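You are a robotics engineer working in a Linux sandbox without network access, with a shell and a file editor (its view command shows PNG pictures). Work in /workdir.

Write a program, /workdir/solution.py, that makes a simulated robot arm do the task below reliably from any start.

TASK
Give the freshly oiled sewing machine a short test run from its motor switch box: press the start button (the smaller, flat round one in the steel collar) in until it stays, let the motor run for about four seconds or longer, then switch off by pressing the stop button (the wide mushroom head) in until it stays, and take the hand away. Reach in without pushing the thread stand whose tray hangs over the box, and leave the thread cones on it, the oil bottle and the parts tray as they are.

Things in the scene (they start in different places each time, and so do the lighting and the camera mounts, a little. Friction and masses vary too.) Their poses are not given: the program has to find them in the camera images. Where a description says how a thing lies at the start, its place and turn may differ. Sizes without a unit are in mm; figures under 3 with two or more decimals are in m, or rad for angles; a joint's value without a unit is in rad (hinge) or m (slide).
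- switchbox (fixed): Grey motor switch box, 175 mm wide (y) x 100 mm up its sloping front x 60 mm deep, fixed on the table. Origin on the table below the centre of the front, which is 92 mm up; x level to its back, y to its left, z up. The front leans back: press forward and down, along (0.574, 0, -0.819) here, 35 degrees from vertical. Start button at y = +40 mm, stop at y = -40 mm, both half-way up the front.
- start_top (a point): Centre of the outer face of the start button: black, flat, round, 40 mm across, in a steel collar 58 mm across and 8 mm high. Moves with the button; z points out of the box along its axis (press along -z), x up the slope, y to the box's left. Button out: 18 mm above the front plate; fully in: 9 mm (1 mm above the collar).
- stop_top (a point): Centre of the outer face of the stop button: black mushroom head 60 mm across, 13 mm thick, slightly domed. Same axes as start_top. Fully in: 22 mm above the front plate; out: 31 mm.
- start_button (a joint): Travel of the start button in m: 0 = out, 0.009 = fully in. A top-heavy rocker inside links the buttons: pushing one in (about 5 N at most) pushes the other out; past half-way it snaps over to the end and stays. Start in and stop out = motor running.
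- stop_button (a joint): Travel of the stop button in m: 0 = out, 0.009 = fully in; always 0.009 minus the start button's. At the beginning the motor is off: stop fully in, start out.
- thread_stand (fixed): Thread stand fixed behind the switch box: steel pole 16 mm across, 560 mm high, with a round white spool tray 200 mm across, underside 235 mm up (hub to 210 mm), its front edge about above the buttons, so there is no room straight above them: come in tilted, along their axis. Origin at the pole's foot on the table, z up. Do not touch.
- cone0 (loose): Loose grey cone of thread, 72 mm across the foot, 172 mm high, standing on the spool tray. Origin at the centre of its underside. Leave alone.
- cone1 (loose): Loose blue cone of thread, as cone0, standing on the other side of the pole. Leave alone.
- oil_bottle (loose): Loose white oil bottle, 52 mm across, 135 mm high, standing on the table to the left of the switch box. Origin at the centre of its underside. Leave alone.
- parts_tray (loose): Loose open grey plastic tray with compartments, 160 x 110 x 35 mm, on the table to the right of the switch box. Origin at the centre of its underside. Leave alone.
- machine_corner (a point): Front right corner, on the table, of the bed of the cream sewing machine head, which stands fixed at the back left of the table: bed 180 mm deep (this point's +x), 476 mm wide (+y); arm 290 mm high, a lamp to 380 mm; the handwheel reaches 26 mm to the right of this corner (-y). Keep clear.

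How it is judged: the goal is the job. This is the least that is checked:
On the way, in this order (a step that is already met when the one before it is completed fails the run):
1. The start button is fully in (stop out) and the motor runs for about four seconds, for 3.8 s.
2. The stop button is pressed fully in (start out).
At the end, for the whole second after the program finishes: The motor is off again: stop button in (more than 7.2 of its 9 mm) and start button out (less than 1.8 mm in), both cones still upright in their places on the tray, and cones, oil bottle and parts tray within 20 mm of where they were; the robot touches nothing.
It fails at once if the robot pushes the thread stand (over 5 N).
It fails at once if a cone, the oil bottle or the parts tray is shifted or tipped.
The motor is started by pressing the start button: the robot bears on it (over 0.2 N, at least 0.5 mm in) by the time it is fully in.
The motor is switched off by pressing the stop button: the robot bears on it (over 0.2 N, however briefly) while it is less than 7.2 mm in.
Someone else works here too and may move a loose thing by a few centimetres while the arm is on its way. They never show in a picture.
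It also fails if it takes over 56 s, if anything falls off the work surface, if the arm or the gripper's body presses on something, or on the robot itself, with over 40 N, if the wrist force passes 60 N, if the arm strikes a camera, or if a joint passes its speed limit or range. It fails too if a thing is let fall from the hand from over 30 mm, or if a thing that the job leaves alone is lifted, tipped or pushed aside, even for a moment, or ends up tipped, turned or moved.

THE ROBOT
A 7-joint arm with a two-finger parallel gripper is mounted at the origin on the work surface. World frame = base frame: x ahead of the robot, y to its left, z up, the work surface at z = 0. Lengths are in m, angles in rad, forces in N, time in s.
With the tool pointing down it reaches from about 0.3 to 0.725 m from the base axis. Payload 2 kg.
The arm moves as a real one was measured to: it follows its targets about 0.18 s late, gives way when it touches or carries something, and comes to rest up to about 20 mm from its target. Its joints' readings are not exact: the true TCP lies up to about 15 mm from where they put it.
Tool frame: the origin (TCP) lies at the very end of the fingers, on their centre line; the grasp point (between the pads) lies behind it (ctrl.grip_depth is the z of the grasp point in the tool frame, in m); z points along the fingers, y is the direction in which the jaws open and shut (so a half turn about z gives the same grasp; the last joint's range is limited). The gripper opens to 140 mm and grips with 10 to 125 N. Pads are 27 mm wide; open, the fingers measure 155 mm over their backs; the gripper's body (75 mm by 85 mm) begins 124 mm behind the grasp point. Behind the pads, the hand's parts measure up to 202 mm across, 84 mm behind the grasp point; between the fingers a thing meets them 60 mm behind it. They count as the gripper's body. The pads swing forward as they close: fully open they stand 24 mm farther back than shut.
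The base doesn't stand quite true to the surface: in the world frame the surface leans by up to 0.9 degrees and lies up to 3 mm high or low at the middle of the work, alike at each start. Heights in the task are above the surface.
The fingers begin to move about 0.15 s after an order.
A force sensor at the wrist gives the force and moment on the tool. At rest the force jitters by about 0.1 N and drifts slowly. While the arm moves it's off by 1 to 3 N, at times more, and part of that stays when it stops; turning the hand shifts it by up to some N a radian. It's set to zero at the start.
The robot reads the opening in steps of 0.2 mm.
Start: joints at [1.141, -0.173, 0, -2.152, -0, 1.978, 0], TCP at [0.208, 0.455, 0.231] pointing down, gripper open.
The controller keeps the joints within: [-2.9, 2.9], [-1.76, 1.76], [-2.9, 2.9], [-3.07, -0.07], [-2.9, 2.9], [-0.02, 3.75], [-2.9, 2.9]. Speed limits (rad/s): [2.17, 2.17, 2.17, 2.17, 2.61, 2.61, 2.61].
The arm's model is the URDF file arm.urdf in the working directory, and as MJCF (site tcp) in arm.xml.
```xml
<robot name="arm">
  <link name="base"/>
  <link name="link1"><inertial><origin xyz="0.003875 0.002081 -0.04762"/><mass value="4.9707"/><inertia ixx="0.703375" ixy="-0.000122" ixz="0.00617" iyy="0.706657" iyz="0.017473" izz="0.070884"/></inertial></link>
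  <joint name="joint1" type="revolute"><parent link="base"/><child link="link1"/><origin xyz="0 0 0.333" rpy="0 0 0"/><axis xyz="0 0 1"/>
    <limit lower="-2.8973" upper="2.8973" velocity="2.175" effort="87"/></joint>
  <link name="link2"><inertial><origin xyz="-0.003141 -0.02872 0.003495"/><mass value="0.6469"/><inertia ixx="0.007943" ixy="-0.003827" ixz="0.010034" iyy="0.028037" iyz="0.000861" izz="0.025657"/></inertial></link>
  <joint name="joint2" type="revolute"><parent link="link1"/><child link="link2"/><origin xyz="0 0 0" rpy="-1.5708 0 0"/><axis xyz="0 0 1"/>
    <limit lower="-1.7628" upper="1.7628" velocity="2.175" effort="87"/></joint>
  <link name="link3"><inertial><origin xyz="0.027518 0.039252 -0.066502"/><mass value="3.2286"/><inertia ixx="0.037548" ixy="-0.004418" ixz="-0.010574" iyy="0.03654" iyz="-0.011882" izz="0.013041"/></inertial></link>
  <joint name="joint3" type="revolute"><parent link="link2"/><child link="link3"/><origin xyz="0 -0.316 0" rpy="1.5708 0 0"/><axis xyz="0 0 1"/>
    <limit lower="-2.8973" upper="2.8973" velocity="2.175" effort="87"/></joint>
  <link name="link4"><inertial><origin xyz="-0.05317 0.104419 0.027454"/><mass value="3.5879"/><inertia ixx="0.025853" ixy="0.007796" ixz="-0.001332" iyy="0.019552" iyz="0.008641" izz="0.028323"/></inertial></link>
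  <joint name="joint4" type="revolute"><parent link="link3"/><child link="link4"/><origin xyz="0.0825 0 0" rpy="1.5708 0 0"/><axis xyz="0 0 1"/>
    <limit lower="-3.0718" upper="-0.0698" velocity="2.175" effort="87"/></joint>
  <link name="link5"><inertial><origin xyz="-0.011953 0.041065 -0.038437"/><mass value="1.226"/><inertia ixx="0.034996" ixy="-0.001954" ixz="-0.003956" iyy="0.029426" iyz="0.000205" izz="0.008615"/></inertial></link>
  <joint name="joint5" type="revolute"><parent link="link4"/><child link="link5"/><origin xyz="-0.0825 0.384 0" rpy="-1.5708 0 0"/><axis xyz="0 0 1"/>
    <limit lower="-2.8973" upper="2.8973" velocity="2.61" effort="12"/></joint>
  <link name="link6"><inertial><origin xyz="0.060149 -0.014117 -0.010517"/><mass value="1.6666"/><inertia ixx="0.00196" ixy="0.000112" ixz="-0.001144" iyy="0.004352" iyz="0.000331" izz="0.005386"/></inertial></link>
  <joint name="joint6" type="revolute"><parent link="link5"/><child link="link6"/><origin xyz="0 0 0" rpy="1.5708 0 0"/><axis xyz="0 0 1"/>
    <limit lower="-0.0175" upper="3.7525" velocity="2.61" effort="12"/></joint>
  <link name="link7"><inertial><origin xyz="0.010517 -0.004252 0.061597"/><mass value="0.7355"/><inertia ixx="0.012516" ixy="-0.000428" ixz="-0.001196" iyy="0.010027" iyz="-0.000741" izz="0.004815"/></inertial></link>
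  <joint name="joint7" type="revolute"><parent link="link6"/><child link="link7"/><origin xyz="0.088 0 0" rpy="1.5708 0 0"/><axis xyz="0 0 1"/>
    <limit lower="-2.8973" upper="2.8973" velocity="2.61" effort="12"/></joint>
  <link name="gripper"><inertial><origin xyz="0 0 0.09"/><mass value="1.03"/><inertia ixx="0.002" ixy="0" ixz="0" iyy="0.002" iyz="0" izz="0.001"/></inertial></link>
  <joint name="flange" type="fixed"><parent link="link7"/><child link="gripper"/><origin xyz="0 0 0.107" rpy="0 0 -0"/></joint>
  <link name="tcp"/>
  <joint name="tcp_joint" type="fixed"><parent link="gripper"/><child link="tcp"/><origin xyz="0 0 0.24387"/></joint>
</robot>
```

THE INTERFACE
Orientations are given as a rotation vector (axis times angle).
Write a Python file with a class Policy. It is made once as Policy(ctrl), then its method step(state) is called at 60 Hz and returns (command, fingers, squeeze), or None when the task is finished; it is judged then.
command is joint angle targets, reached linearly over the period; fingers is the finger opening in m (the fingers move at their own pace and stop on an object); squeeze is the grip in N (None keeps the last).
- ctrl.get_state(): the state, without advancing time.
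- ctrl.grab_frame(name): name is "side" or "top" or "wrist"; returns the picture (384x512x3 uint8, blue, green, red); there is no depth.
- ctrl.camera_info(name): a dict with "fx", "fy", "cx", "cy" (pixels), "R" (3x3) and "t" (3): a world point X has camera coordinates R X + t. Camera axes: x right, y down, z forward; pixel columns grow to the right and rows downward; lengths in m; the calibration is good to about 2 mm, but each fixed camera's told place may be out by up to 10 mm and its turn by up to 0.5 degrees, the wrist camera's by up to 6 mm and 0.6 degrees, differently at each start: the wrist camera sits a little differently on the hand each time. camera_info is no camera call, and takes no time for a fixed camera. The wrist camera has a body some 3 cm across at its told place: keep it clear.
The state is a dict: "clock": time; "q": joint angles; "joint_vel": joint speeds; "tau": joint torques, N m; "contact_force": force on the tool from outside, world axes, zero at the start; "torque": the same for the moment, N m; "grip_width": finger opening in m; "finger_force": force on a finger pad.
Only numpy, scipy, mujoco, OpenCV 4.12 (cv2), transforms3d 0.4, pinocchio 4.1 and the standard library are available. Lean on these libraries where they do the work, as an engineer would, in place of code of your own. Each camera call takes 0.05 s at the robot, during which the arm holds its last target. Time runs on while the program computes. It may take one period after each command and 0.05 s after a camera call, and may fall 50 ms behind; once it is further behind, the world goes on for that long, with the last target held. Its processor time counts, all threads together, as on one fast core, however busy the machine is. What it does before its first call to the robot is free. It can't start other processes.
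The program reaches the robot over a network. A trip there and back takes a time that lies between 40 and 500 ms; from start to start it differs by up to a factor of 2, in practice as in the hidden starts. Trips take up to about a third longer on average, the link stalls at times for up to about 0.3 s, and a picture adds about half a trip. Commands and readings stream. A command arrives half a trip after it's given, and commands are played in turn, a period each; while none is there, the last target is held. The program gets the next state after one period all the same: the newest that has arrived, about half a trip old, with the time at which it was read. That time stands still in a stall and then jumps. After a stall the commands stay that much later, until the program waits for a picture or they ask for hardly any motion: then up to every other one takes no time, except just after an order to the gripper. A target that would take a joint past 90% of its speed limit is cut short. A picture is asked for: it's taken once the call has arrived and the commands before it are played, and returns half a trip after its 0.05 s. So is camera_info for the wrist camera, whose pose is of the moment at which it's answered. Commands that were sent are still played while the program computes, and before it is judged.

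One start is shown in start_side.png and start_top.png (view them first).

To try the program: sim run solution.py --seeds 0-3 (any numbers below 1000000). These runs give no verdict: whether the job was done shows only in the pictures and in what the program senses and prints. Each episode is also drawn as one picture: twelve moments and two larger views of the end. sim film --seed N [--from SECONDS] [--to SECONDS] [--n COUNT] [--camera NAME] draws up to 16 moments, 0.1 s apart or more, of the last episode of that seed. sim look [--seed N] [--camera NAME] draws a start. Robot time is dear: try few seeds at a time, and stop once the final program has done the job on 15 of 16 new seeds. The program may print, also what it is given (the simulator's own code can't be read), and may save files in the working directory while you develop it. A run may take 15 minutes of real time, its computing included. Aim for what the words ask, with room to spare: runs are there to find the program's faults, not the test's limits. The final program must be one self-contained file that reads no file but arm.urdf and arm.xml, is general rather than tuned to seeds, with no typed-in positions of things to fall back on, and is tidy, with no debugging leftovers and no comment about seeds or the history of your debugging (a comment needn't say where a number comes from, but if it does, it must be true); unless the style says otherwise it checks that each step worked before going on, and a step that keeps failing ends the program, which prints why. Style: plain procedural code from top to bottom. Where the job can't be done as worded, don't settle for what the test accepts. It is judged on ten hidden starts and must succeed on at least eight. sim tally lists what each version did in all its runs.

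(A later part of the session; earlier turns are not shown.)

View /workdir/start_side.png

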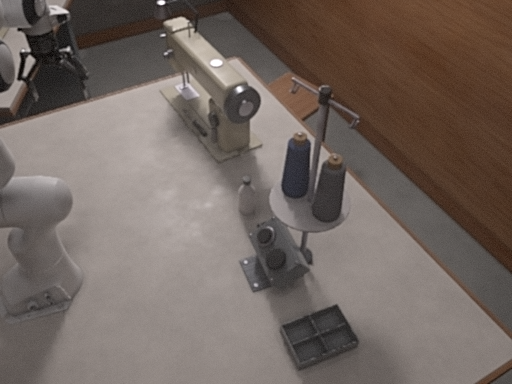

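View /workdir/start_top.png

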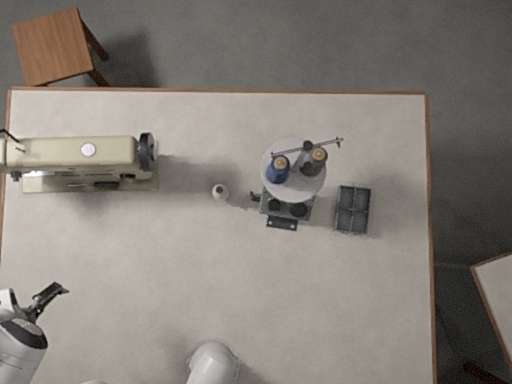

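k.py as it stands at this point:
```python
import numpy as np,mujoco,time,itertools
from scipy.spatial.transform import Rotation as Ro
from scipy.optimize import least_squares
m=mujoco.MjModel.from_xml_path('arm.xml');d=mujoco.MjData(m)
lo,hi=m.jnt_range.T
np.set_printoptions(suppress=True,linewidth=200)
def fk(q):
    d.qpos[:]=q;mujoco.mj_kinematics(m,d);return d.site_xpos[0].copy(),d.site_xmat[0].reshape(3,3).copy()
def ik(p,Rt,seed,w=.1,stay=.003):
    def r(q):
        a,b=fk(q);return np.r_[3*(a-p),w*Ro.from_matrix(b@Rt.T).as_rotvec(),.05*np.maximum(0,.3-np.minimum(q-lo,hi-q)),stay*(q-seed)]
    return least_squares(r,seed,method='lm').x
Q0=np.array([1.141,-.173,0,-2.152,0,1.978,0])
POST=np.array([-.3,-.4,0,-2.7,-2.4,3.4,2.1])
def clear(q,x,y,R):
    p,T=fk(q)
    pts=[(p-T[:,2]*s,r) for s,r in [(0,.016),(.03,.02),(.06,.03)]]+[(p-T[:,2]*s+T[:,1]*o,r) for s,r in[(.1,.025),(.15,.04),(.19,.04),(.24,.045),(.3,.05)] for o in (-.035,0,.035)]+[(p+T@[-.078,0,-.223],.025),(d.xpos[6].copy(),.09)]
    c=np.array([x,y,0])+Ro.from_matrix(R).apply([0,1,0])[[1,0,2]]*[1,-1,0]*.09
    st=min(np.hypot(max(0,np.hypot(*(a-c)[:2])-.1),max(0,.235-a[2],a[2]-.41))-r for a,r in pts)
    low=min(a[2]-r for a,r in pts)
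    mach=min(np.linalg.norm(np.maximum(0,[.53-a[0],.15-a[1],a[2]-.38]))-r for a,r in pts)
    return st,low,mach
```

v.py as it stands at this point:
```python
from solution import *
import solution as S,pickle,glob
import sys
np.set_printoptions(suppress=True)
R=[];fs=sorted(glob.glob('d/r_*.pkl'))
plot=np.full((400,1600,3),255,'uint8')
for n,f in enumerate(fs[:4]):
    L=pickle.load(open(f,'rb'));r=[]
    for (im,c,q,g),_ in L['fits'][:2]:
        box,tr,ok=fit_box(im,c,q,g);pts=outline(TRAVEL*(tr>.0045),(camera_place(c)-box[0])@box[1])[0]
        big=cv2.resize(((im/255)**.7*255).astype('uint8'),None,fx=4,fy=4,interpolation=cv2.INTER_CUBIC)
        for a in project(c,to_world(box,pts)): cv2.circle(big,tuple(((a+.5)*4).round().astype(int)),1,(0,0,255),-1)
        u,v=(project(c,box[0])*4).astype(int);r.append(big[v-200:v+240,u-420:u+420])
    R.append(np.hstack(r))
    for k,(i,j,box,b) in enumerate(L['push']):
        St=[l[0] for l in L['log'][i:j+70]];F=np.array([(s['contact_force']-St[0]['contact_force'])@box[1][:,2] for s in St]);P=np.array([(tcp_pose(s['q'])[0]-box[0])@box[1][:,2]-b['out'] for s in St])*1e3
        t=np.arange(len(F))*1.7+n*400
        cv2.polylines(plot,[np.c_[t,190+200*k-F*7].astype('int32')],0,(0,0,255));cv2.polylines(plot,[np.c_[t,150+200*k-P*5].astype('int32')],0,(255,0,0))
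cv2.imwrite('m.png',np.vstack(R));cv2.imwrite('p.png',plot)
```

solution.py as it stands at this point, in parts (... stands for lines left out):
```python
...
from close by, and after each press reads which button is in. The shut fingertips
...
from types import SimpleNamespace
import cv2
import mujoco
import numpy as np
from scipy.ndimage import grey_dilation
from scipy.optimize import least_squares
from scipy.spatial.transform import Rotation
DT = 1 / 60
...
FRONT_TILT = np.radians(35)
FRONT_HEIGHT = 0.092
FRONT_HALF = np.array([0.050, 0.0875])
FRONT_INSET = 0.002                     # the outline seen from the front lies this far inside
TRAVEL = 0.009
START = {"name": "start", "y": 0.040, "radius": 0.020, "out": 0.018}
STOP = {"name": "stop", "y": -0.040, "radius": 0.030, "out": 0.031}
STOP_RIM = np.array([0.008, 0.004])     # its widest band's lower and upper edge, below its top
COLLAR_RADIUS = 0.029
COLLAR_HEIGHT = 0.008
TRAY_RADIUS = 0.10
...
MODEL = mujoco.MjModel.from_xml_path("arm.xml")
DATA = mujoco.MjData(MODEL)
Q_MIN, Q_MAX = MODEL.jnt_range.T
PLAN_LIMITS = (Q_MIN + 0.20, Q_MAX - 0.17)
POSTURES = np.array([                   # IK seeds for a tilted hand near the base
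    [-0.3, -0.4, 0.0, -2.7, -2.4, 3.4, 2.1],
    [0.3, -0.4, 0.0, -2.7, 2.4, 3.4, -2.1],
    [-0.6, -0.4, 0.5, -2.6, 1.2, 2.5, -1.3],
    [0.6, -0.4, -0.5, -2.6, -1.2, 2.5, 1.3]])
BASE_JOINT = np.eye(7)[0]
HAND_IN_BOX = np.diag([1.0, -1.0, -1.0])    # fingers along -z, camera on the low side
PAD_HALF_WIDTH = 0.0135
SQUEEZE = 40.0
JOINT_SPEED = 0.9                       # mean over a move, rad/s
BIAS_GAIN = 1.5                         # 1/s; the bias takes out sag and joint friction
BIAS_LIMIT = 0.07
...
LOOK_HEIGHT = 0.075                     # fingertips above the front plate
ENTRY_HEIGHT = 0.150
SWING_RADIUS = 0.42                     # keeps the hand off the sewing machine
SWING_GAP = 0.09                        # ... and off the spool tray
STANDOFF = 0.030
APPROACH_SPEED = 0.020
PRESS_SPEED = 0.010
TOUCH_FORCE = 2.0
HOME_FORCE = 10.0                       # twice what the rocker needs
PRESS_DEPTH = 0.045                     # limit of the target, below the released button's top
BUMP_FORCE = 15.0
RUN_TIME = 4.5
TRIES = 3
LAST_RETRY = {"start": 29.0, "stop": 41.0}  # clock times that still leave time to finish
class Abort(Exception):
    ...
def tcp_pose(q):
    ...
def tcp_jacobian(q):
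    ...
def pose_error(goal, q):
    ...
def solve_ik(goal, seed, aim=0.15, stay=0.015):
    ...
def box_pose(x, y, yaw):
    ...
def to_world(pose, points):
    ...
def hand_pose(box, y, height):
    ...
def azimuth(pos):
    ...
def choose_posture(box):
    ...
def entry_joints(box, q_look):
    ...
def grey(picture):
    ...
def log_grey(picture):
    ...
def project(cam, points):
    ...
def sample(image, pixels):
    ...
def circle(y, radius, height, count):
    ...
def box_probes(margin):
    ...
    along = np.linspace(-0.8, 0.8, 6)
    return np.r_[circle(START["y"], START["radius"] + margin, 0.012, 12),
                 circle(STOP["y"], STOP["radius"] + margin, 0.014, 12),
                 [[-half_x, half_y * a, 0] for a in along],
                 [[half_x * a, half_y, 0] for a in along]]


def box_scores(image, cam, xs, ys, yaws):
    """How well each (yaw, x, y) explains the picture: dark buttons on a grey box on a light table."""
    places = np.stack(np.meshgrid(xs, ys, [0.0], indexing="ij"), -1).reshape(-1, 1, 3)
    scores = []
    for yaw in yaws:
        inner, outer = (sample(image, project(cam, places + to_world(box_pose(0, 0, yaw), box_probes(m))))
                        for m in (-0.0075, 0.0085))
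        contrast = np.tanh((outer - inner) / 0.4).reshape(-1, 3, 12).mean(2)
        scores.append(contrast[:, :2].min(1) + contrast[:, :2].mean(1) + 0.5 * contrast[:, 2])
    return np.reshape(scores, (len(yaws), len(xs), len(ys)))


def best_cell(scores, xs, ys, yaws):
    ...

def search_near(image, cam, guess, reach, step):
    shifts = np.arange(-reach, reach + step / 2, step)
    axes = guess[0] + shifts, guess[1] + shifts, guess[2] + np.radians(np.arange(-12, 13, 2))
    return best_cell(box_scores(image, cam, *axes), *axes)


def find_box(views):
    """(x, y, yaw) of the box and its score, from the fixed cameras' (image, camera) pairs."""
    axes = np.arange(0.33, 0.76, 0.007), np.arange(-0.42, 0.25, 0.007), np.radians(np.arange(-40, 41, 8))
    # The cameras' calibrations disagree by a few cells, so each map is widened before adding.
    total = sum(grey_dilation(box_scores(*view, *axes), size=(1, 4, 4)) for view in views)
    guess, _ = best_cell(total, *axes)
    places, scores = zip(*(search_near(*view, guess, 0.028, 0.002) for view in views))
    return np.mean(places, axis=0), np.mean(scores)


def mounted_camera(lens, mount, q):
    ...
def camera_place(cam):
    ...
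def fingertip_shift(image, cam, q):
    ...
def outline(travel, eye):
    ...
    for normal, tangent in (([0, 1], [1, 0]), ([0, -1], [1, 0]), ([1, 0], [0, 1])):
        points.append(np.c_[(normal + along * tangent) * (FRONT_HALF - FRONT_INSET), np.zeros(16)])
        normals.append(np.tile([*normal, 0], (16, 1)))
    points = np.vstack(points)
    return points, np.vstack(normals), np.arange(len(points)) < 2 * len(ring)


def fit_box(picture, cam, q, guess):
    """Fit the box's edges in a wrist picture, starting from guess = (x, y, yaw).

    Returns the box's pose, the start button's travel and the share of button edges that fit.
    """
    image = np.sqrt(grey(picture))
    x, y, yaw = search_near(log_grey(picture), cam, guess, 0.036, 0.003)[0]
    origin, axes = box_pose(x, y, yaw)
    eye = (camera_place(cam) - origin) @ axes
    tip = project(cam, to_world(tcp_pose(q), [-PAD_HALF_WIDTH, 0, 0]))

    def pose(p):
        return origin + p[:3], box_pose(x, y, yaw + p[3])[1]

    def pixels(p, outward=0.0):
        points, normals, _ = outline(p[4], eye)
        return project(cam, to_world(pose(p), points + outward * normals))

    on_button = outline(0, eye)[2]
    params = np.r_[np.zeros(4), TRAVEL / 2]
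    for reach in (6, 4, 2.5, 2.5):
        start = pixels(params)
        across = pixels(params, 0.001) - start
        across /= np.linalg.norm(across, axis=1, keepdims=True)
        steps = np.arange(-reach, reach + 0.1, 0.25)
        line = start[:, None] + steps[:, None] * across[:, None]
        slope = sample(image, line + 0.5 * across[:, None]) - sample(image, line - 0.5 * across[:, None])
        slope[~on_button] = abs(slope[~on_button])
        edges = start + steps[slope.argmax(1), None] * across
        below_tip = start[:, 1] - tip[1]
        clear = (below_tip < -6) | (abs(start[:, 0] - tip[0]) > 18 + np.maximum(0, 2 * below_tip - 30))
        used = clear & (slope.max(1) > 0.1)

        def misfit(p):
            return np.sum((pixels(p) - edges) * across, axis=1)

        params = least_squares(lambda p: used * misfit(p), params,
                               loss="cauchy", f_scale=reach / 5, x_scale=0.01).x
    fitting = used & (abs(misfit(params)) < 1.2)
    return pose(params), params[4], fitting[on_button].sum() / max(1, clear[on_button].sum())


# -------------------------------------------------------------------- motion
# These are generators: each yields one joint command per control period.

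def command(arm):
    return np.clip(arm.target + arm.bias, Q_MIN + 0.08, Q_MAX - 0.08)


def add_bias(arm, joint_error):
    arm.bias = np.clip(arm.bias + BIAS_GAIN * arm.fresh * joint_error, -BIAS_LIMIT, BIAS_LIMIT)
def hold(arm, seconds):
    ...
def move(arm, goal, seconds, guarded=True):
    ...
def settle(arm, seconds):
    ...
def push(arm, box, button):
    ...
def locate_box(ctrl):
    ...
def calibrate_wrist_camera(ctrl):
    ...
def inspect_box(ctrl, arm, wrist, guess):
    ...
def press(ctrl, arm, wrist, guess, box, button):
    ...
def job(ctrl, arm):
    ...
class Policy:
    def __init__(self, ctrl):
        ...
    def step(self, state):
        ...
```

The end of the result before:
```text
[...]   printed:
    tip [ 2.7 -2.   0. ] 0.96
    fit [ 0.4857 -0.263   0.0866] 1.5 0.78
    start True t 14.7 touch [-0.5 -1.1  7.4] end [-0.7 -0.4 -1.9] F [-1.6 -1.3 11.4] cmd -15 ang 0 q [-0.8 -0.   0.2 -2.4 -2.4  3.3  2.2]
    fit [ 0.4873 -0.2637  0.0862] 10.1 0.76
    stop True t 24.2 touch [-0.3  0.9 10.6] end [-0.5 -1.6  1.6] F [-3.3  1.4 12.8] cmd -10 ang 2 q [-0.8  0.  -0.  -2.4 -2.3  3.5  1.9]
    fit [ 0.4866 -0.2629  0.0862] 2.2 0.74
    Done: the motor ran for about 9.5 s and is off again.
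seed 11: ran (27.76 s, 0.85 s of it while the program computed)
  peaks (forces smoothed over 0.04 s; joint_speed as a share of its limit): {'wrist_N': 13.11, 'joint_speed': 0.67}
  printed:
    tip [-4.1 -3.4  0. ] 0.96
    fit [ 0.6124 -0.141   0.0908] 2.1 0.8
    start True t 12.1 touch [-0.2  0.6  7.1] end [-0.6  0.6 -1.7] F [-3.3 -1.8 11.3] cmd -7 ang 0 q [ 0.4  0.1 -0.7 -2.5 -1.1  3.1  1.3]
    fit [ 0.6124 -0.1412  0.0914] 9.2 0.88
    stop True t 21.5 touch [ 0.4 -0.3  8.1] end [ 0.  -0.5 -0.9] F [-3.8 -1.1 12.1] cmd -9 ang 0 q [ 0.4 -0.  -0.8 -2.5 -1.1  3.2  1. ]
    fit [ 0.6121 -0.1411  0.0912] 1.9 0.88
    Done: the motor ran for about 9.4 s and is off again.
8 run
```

```bash
cd /workdir; cat > chk.py <<'E'
from solution import *
import pickle,glob
from k import clear
np.set_printoptions(suppress=True,linewidth=200)
for f in sorted(glob.glob('d/r_*.pkl')):
    L=pickle.load(open(f,'rb'));S=[l[0] for l in L['log']];F=np.array([np.linalg.norm(s['contact_force']) for s in S]);Q=np.array([s['q'] for s in S])
    for i,j,*_ in L['push']:F[i:j+70]=0
    box=L['push'][0][2];C=np.array([clear(q,*box[0][:2],box[1]) for q in Q[::4]])
    res=[]
    for s in S[::4]:
        DATA.qpos[:]=s['q'];mujoco.mj_forward(MODEL,DATA);res.append(s['tau']-DATA.qfrc_bias)
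    still=np.array([abs(s['joint_vel']).max()<.1 for s in S[::4]])&(F[::4]>0)
    print(f,'freeF',F.max().round(1),'margin',np.minimum(Q-Q_MIN,Q_MAX-Q).min().round(2),'stand/mach',C.min(0)[[0,2]].round(3),'tau',abs(np.array(res))[still].max(0).round(1))
for f in sorted(glob.glob('d/p*.pkl')):
    D=pickle.load(open(f,'rb'));views=[(log_grey(D[n][0]),D[n][1]) for n in('side','top')]
    axes = np.arange(0.33, 0.76, 0.007), np.arange(-0.42, 0.25, 0.007), np.radians(np.arange(-40, 41, 8))
    T=sum(grey_dilation(box_scores(*v,*axes),size=(1,4,4)) for v in views);g,s=best_cell(T,*axes)
    far=np.hypot(axes[0][:,None]-g[0],axes[1]-g[1])>.045;print(f,round(s,2),T[:,far].max().round(2),end=' | ')
E
python chk.py; python -m pyflakes solution.py; sed -n 1,70p solution.py; python -c "
import cv2,glob,numpy as np
fs=sorted(glob.glob('pics/film_*_*.png'),key=lambda f:[int(x) for x in f[10:-4].split('_')])[-8:];print(fs)
I=[cv2.resize(cv2.imread(f)[675:],None,fx=.66,fy=.66) for f in fs];cv2.imwrite('m.png',np.vstack([np.hstack(I[i:i+2]) for i in range(0,8,2)]))"
```

View /workdir/m.png

```text
d/r_432_-117.pkl freeF 3.4 margin 0.17 stand/mach [0.036 0.098] tau [1.1 1.7 1.6 1.7 1.3 1.  0.5]
d/r_446_-161.pkl freeF 3.8 margin 0.19 stand/mach [0.041 0.163] tau [1.2 1.4 2.  1.7 1.2 0.9 0.5]
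d/r_465_17.pkl freeF 2.9 margin 0.17 stand/mach [0.037 0.089] tau [1.5 1.9 1.4 1.6 1.  0.9 0.5]
d/r_482_-121.pkl freeF 3.5 margin 0.16 stand/mach [0.043 0.06 ] tau [2.2 2.1 1.7 1.7 1.2 1.  0.5]
d/r_482_-197.pkl freeF 3.7 margin 0.18 stand/mach [0.04  0.098] tau [1.3 2.3 1.8 1.7 1.3 1.  0.5]
d/r_482_-254.pkl freeF 3.2 margin 0.17 stand/mach [0.039 0.098] tau [1.5 2.4 1.7 1.6 1.2 1.  0.5]
d/r_504_-215.pkl freeF 3.5 margin 0.21 stand/mach [0.033 0.12 ] tau [1.3 2.2 1.8 1.8 1.1 1.  0.5]
d/r_505_-99.pkl freeF 3.5 margin 0.18 stand/mach [0.037 0.09 ] tau [1.4 2.3 1.4 1.7 1.2 1.  0.5]
d/r_509_-65.pkl freeF 3.8 margin 0.16 stand/mach [0.038 0.085] tau [1.4 2.2 1.5 1.7 1.2 1.  0.5]
d/r_549_-112.pkl freeF 3.4 margin 0.18 stand/mach [0.041 0.074] tau [1.6 2.5 1.8 1.8 1.2 0.9 0.5]
d/r_584_-158.pkl freeF 3.1 margin 0.21 stand/mach [0.036 0.119] tau [1.2 2.1 1.6 1.8 1.1 1.  0.4]
d/r_599_-143.pkl freeF 5.1 margin 0.2 stand/mach [0.039 0.11 ] tau [2.  2.4 1.5 1.8 1.1 1.2 0.5]
d/p0.pkl 3.31 2.12 | d/p1.pkl 3.68 2.7 | d/p10.pkl 3.5 1.84 | d/p11.pkl 2.98 2.21 | d/p12.pkl 3.48 2.08 | d/p13.pkl 3.54 2.15 | d/p14.pkl 3.96 2.16 | d/p15.pkl 3.17 1.98 | d/p2.pkl 4.16 2.56 | d/p3.pkl 3.66 2.4 | d/p4.pkl 3.41 2.26 | d/p5.pkl 3.77 2.4 | d/p6.pkl 3.79 2.06 | d/p7.pkl 3.42 2.14 | d/p8.pkl 3.35 2.13 | d/p9.pkl 2.56 2.13 | """Test-run the sewing machine: press start, let the motor run, press stop, withdraw.

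The fixed cameras find the switch box roughly; the wrist camera then measures it
from close by, and after each press reads which button is in. The shut fingertips
press along the buttons' axis until the wrist force says that the button is home.

Box coordinates used here: origin at the centre of the front plate, x up the slope,
y to the box's left, z out of the box. A pose is a pair (position, rotation matrix).
"""
from types import SimpleNamespace

import cv2
import mujoco
import numpy as np
from scipy.ndimage import grey_dilation
from scipy.optimize import least_squares
from scipy.spatial.transform import Rotation

DT = 1 / 60

# The switch box and the spool tray over it.
FRONT_TILT = np.radians(35)
FRONT_HEIGHT = 0.092
FRONT_HALF = np.array([0.050, 0.0875])
FRONT_INSET = 0.002                     # the outline seen from the front lies this far inside
TRAVEL = 0.009
START = {"name": "start", "y": 0.040, "radius": 0.020, "out": 0.018}
STOP = {"name": "stop", "y": -0.040, "radius": 0.030, "out": 0.031}
STOP_RIM = np.array([0.008, 0.004])     # its widest band's lower and upper edge, below its top
COLLAR_RADIUS = 0.029
COLLAR_HEIGHT = 0.008
TRAY_RADIUS = 0.10

# The arm.
MODEL = mujoco.MjModel.from_xml_path("arm.xml")
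DATA = mujoco.MjData(MODEL)
Q_MIN, Q_MAX = MODEL.jnt_range.T
PLAN_LIMITS = (Q_MIN + 0.20, Q_MAX - 0.17)
POSTURES = np.array([                   # IK seeds for a tilted hand near the base
    [-0.3, -0.4, 0.0, -2.7, -2.4, 3.4, 2.1],
    [0.3, -0.4, 0.0, -2.7, 2.4, 3.4, -2.1],
    [-0.6, -0.4, 0.5, -2.6, 1.2, 2.5, -1.3],
    [0.6, -0.4, -0.5, -2.6, -1.2, 2.5, 1.3]])
BASE_JOINT = np.eye(7)[0]
HAND_IN_BOX = np.diag([1.0, -1.0, -1.0])    # fingers along -z, camera on the low side
PAD_HALF_WIDTH = 0.0135
SQUEEZE = 40.0
JOINT_SPEED = 0.9                       # mean over a move, rad/s
BIAS_GAIN = 1.5                         # 1/s; the bias takes out sag and joint friction
BIAS_LIMIT = 0.07

# The job.
LOOK_HEIGHT = 0.075                     # fingertips above the front plate
ENTRY_HEIGHT = 0.150
SWING_RADIUS = 0.42                     # keeps the hand off the sewing machine
SWING_GAP = 0.09                        # ... and off the spool tray
STANDOFF = 0.030
APPROACH_SPEED = 0.020
PRESS_SPEED = 0.010
TOUCH_FORCE = 2.0
HOME_FORCE = 10.0                       # twice what the rocker needs
PRESS_DEPTH = 0.045                     # limit of the target, below the released button's top
BUMP_FORCE = 15.0
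RUN_TIME = 4.5
TRIES = 3
LAST_RETRY = {"start": 29.0, "stop": 41.0}  # clock times that still leave time to finish


class Abort(Exception):
    """A step failed; the text says why."""
['pics/film_31_4.png', 'pics/film_31_5.png', 'pics/film_31_6.png', 'pics/film_31_7.png', 'pics/film_31_8.png', 'pics/film_31_9.png', 'pics/film_31_10.png', 'pics/film_31_11.png']
```

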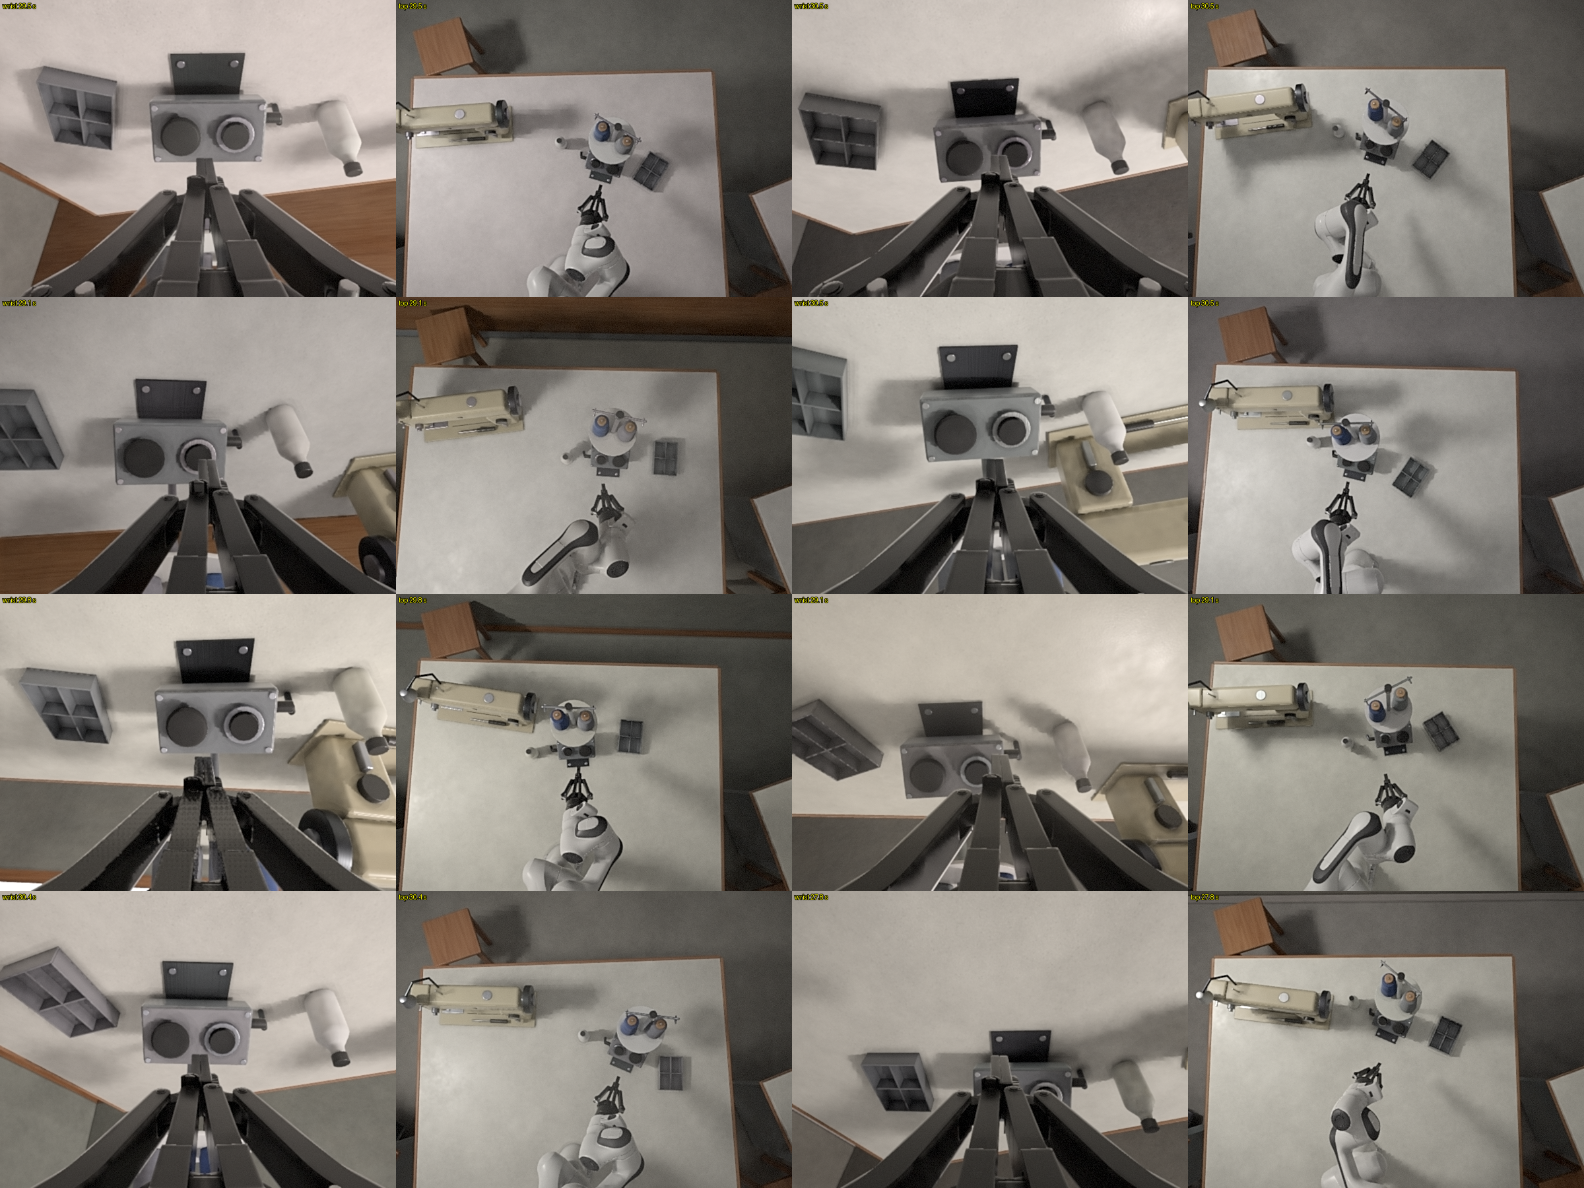

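```bash
cd /workdir; sim run solution.py --seeds 100-107 | grep -v -e drawn -e printed:
```

```text
seed 100: ran (30.26 s, 1.12 s of it while the program computed)
  peaks (forces smoothed over 0.04 s; joint_speed as a share of its limit): {'wrist_N': 12.14, 'joint_speed': 0.63}
    Done: the motor ran for about 9.7 s and is off again.
seed 101: ran (28.17 s, 1.14 s of it while the program computed)
  peaks (forces smoothed over 0.04 s; joint_speed as a share of its limit): {'wrist_N': 13.15, 'joint_speed': 0.65}
    Done: the motor ran for about 9.8 s and is off again.
seed 102: ran (28.52 s, 1.23 s of it while the program computed)
  peaks (forces smoothed over 0.04 s; joint_speed as a share of its limit): {'wrist_N': 13.57, 'joint_speed': 0.61}
    Done: the motor ran for about 9.2 s and is off again.
seed 103: ran (28.3 s, 0.98 s of it while the program computed)
  peaks (forces smoothed over 0.04 s; joint_speed as a share of its limit): {'wrist_N': 13.94, 'joint_speed': 0.63}
    Done: the motor ran for about 9.7 s and is off again.
seed 104: ran (11.24 s, 1.0 s of it while the program computed)
  peaks (forces smoothed over 0.04 s; joint_speed as a share of its limit): {'wrist_N': 1.24, 'joint_speed': 0.56}
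    Gave up: the wrist camera does not show the buttons clearly.
seed 105: ran (31.01 s, 0.88 s of it while the program computed)
  peaks (forces smoothed over 0.04 s; joint_speed as a share of its limit): {'wrist_N': 14.04, 'joint_speed': 0.52}
    Done: the motor ran for about 10.0 s and is off again.
seed 106: ran (28.3 s, 1.05 s of it while the program computed)
  peaks (forces smoothed over 0.04 s; joint_speed as a share of its limit): {'wrist_N': 12.04, 'joint_speed': 0.64}
    Done: the motor ran for about 9.6 s and is off again.
seed 107: ran (30.21 s, 1.04 s of it while the program computed)
  peaks (forces smoothed over 0.04 s; joint_speed as a share of its limit): {'wrist_N': 14.2, 'joint_speed': 0.63}
    Done: the motor ran for about 9.8 s and is off again.
8 run
```

```bash
cd /workdir; sim run dbg.py --seeds 104; ls -t d | head -1; ls -t pics | head -1; cp pics/$(ls -t pics | head -1) m.png
```

View /workdir/m.png

```text
seed 104: ran (11.24 s, 1.0 s of it while the program computed)
  peaks (forces smoothed over 0.04 s; joint_speed as a share of its limit): {'wrist_N': 1.24, 'joint_speed': 0.56}
  printed:
    tip [-0.7 -2.7  0. ] 0.97
    fit [ 0.4832 -0.0386  0.102 ] -1.7 0.34
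    fit [ 0.4828 -0.0382  0.1019] -0.8 0.43
    fit [ 0.4829 -0.0384  0.1019] -1.5 0.4
    Gave up: the wrist camera does not show the buttons clearly.
seed 104 drawn, picture: /workdir/pics/film_40_104.png
1 run
r_495_-35.pkl
film_40_104.png
```

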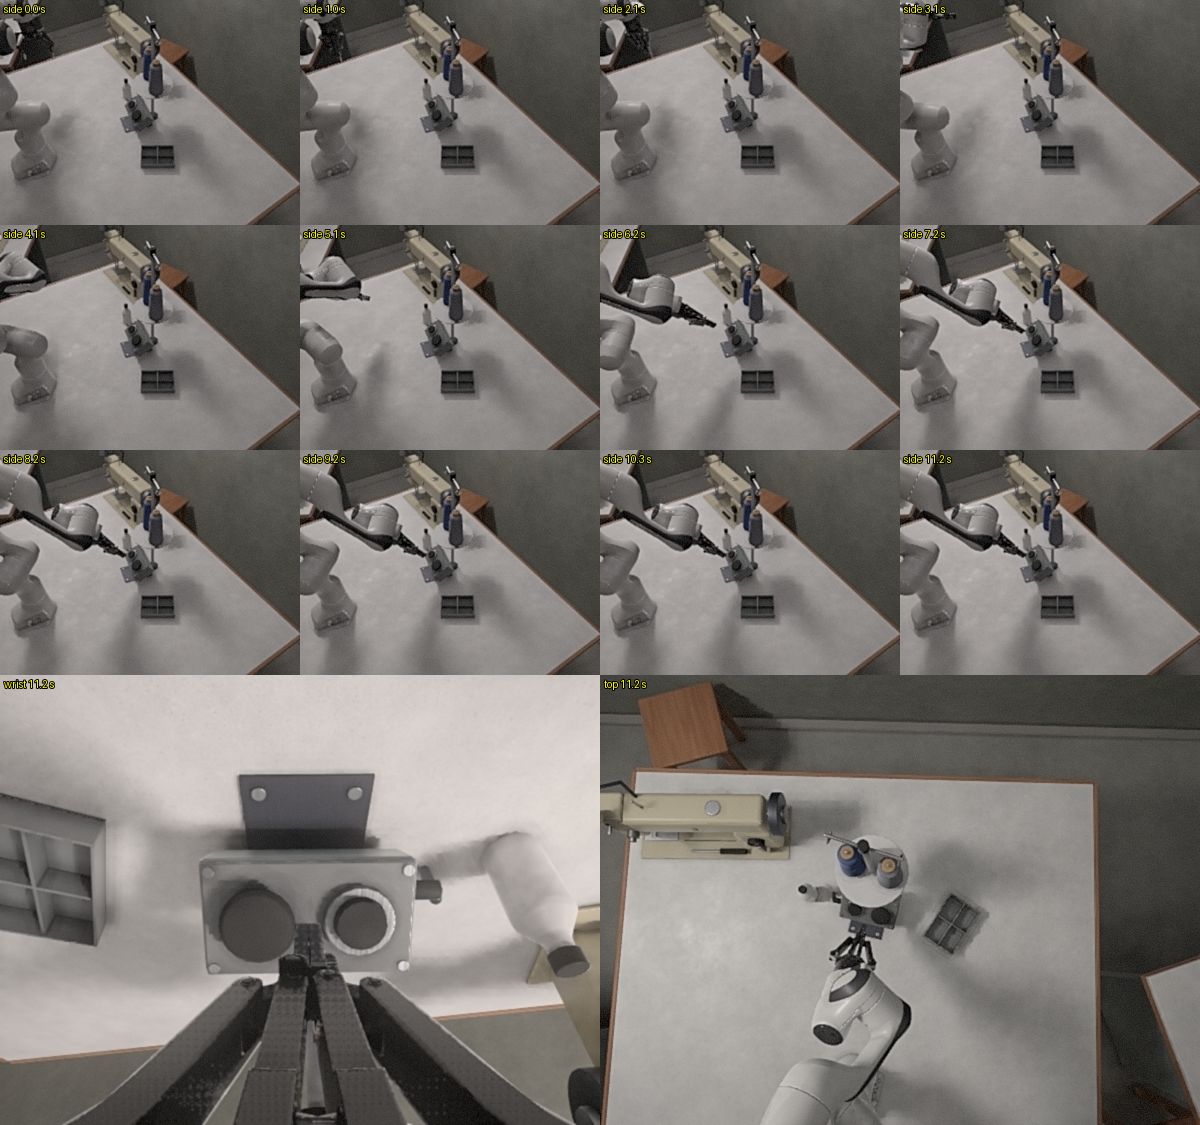

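```bash
cd /workdir; cat > v.py <<'E'
import pickle,sys
src=open('solution.py').read().replace("    fitting = used &","    global DBG;DBG=pixels(params),edges,used,pixels(np.r_[0,0,0,0,.0045])\n    fitting = used &");exec(src)
R=[]
for f in sys.argv[1:]:
    L=pickle.load(open(f,'rb'));(im,c,q,g),_=L['fits'][0]
    box,tr,ok=fit_box(im,c,q,g);print(g,box[0],Rotation.from_matrix(box[1]).as_euler('ZYX'),tr,ok)
    big=cv2.resize(((im/255)**.7*255).astype('uint8'),None,fx=6,fy=6,interpolation=cv2.INTER_CUBIC)
    for a,e,u,i in zip(*DBG):
        for p,col in((a,(0,0,255)),(i,(255,0,0)))+(((e,(0,255,0)),) if u else ()): cv2.circle(big,tuple(((p+.5)*6).round().astype(int)),2,col,-1)
    u,v=(project(c,box[0])*6).astype(int);R.append(big[v-340:v+380,u-660:u+660])
cv2.imwrite('m.png',np.vstack(R))
E
python v.py d/r_495_-35.pkl d/r_465_17.pkl
```

View /workdir/m.png

```text
[ 0.495      -0.036      -0.17453293] [ 0.48319645 -0.03856401  0.1020341 ] [-2.38588610e-01 -6.10865238e-01  1.38777878e-17] -0.001653846870192219 0.3424657534246575
[ 0.465       0.017      -0.13962634] [0.4737547  0.01325215 0.09560317] [-1.81368325e-01 -6.10865238e-01 -1.38777878e-17] 0.0005990318094063112 0.6964285714285714
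```

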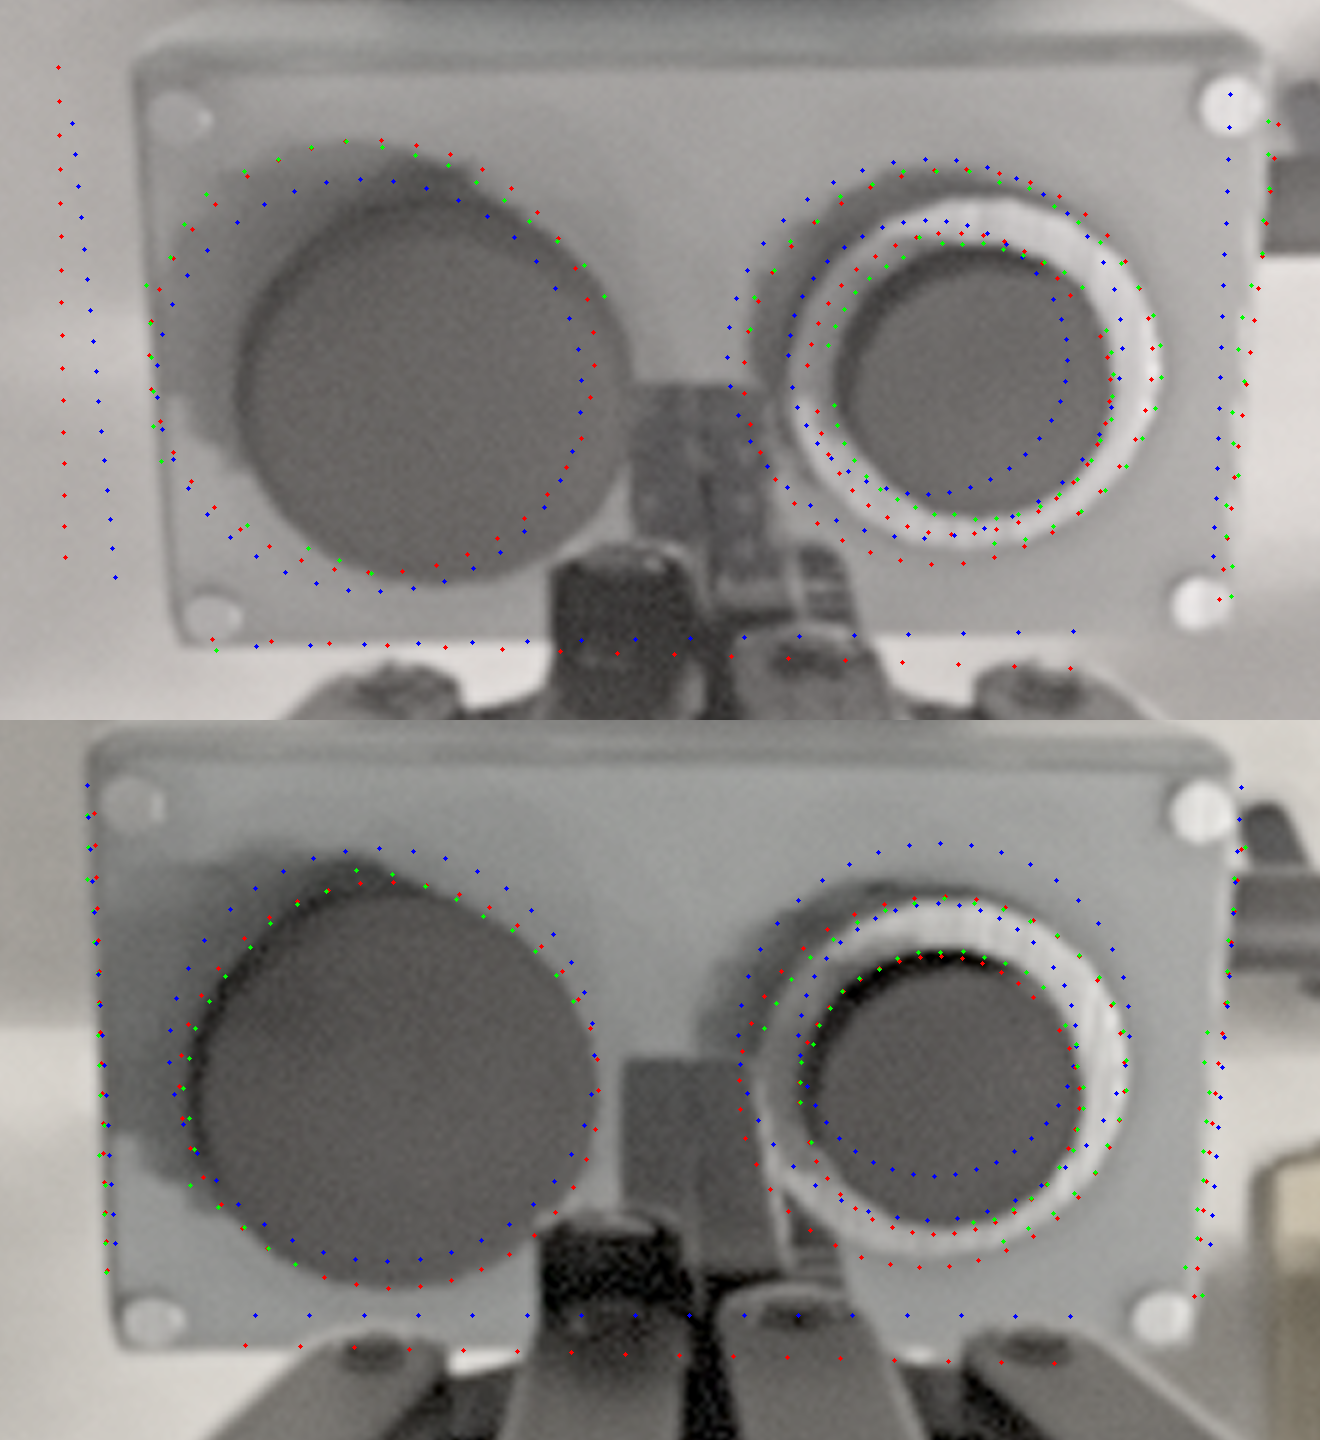

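```bash
cd /workdir; cp solution.py old.py; python - <<'E'
s=open('solution.py').read()
def rep(a,b):
    global s
    assert s.count(a)==1,a
    s=s.replace(a,b)
a=s.index("def box_scores");b=s.index("def find_box")
s=s[:a]+'''def box_scores(image, cam, xs, ys, yaws, margin=0.008, rise=0.0):
    """How well each (yaw, x, y) explains the picture: dark buttons on a grey box on a light table.

    Brightness is compared a margin inside and outside the edges of a box lifted by rise.
    """
    places = np.stack(np.meshgrid(xs, ys, [rise], indexing="ij"), -1).reshape(-1, 1, 3)
    scores = []
    for yaw in yaws:
        inner, outer = (sample(image, project(cam, places + to_world(box_pose(0, 0, yaw), box_probes(m))))
                        for m in (-margin, margin))
        contrast = np.tanh((outer - inner) / (50 * margin)).reshape(-1, 3, 12).mean(2)
        scores.append(contrast[:, :2].min(1) + contrast[:, :2].mean(1) + 0.5 * contrast[:, 2])
    return np.reshape(scores, (len(yaws), len(xs), len(ys)))


def best_cell(scores, xs, ys, yaws):
    k, i, j = np.unravel_index(scores.argmax(), scores.shape)
    return np.array([xs[i], ys[j], yaws[k]]), scores[k, i, j]


def search_near(image, cam, guess, reach, **probing):
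    shifts = np.arange(-reach, reach + 0.001, 0.002)
    axes = guess[0] + shifts, guess[1] + shifts, guess[2] + np.radians(np.arange(-12, 13, 3))
    return best_cell(box_scores(image, cam, *axes, **probing), *axes)


'''+s[b:]
rep("search_near(*view, guess, 0.028, 0.002)","search_near(*view, guess, 0.028)")
a=s.index("def fit_box");b=s.index("    eye = (camera_place")
s=s[:a]+'''def fit_edges(image, cam, q, place, rise):
    """Fit the box's outline to the edges in a wrist image, from place = (x, y, yaw) lifted by rise.

    Returns the box's pose, the start button's travel and the share of button edges that fit.
    """
    x, y, yaw = place
    origin, axes = box_pose(x, y, yaw)
    origin[2] += rise
'''+s[b:]
rep("for reach in (6, 4, 2.5, 2.5):","for reach in (5, 3.5, 2.5):")
rep('''clear[on_button].sum())
''','''clear[on_button].sum())


def fit_box(picture, cam, q, guess):
    """The best edge fit of several starts; the probes are narrow so that shadows do not draw them."""
    log_image, image = log_grey(picture), np.sqrt(grey(picture))
    fits = []
    for rise in (-0.014, 0.0, 0.014):
        place, _ = search_near(log_image, cam, guess, 0.040, margin=0.003, rise=rise)
        fits.append(fit_edges(image, cam, q, place, rise))
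    return max(fits, key=lambda fit: fit[2])
''')
open('solution.py','w').write(s)
E
cat > st.py <<'E'
import sys,importlib,pickle,glob,numpy as np,time
from multiprocessing import Pool
S=importlib.import_module(sys.argv[1])
np.set_printoptions(suppress=True,linewidth=200)
def ev(f):
    L=pickle.load(open(f,'rb'));rng=np.random.default_rng(0);out=[];t=time.process_time()
    for n,((im,c,q,g),_) in enumerate(L['fits']):
        on=n==1 and len(L['push'])>0
        for k in range(5):
            dz=np.array([0,0,rng.uniform(-.012,.012)*(k>0)]);c2=dict(c);c2['t']=c['t']-c['R']@dz
            tp=S.tcp_pose;S.tcp_pose=lambda q:(tp(q)[0]+dz,tp(q)[1])
            b,tr,ok=S.fit_box(im,c2,q,g+rng.uniform(-1,1,3)*[.012,.012,.08]*(k>0));S.tcp_pose=tp
            out.append(np.r_[(b[0]-dz)*1e3,tr*1e3-9*on,ok,on])
    o=np.array(out);return f,'spread',np.ptp(o[:,:3],axis=0).round(1),'off',np.round([o[o[:,5]==0,3].min(),o[o[:,5]==0,3].max()],1),'on',np.round([9+o[5:10,3].min(),9+o[5:10,3].max()],1),'fit',o[:,4].min().round(2),round((time.process_time()-t)/len(o),2)
with Pool(4) as P:
    for r in P.map(ev,sorted(glob.glob('d/r_*.pkl'))):print(*r)
E
export OMP_NUM_THREADS=1; python st.py old; echo; python st.py solution
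python - <<'E'
from solution import *
import glob,pickle
for f in sorted(glob.glob('d/p*.pkl')):
    D=pickle.load(open(f,'rb'));b,s=find_box([(log_grey(D[n][0]),D[n][1]) for n in('side','top')]);print(f,b.round(3),round(s,2))
E
```

```text
d/r_432_-117.pkl spread [0.6 0.2 0.9] off [1.2 2.3] on [ 9.6 10. ] fit 0.71 0.21
d/r_446_-161.pkl spread [3.4 1.5 1.9] off [1.1 2.9] on [8.6 9.1] fit 0.6 0.2
d/r_465_17.pkl spread [1.2 0.7 1.2] off [-1.2  1. ] on [8.  8.3] fit 0.67 0.24
d/r_482_-121.pkl spread [1.1 0.3 0.9] off [0.3 0.7] on [7.4 7.5] fit 0.8 0.17
d/r_482_-197.pkl spread [5.1 0.8 2.4] off [0.3 1.7] on [7.4 8.7] fit 0.71 0.2
d/r_482_-254.pkl spread [1.6 0.9 0.4] off [1.3 2.2] on [ 9.7 10.1] fit 0.68 0.19
d/r_495_-35.pkl spread [21.3  2.7 13.5] off [-1.7  0.6] on [7.9 9.5] fit 0.34 0.26
d/r_504_-215.pkl spread [2.  0.4 1.2] off [1.1 2.2] on [9.6 9.7] fit 0.71 0.15
d/r_505_-99.pkl spread [0.9 0.4 0.8] off [0.2 0.8] on [9.4 9.7] fit 0.77 0.22
d/r_509_-65.pkl spread [ 5.6 13.3 16.9] off [ 0.9 11.3] on [8.8 9.1] fit 0.24 0.18
d/r_549_-112.pkl spread [0.5 0.5 1.1] off [-3.2 -1.2] on [7.  8.5] fit 0.7 0.15
d/r_584_-158.pkl spread [0.9 0.8 0.4] off [-0.3  0.5] on [ 9.5 10. ] fit 0.7 0.14
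d/r_599_-143.pkl spread [0.4 0.3 0.7] off [1.6 2.3] on [8.8 9.2] fit 0.79 0.15

d/r_432_-117.pkl spread [2.9 0.3 0.9] off [1.2 2.4] on [9.5 9.7] fit 0.76 0.7
d/r_446_-161.pkl spread [10.3  4.1  8.1] off [0.8 5.9] on [8.3 8.7] fit 0.64 0.77
d/r_465_17.pkl spread [0.9 0.6 1.1] off [-0.4  0.8] on [7.3 8.7] fit 0.66 0.64
d/r_482_-121.pkl spread [1.1 0.3 0.9] off [0.  0.6] on [7.4 7.6] fit 0.82 0.64
d/r_482_-197.pkl spread [2.6 0.5 1.2] off [0.2 0.9] on [7.2 7.9] fit 0.76 0.72
d/r_482_-254.pkl spread [1.5 1.  0.7] off [1.4 2.1] on [ 9.6 10. ] fit 0.71 0.67
d/r_495_-35.pkl spread [1.6 0.1 0.8] off [0.1 1.1] on [9.1 9.8] fit 0.75 0.69
d/r_504_-215.pkl spread [3.5 0.8 2.1] off [0.7 2. ] on [8.5 9.6] fit 0.7 0.76
d/r_505_-99.pkl spread [0.7 0.4 1.6] off [0.1 1.2] on [ 9.2 11.7] fit 0.79 0.69
d/r_509_-65.pkl spread [0.8 0.6 1. ] off [0.5 1.5] on [8.9 9.3] fit 0.89 0.76
d/r_549_-112.pkl spread [0.8 0.6 1.4] off [-2.3 -1.4] on [6.6 8.3] fit 0.72 0.74
d/r_584_-158.pkl spread [1.3 1.  0.7] off [-0.7  0.3] on [8.4 9.7] fit 0.74 0.69
d/r_599_-143.pkl spread [1.5 0.4 1.3] off [1.1 2.2] on [9.1 9.3] fit 0.8 0.71
d/p0.pkl [ 0.446 -0.163  0.227] 1.77
d/p1.pkl [ 0.505 -0.1   -0.026] 1.88
d/p10.pkl [ 0.583 -0.16   0.218] 1.81
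d/p11.pkl [ 0.599 -0.143 -0.34 ] 1.53
d/p12.pkl [ 0.516 -0.005 -0.061] 1.81
d/p13.pkl [ 0.579 -0.021 -0.279] 1.77
d/p14.pkl [ 0.616 -0.074  0.367] 2.03
d/p15.pkl [ 0.489 -0.078 -0.471] 1.73
d/p2.pkl [ 0.485 -0.121  0.113] 2.1
d/p3.pkl [ 0.433 -0.119 -0.14 ] 1.86
d/p4.pkl [ 0.482 -0.198 -0.279] 1.73
d/p5.pkl [ 0.465  0.017 -0.14 ] 1.97
d/p6.pkl [ 0.55  -0.114 -0.279] 1.93
d/p7.pkl [ 0.505 -0.216  0.   ] 1.75
d/p8.pkl [ 0.508 -0.066  0.087] 1.68
d/p9.pkl [ 0.481 -0.256 -0.393] 1.34
```

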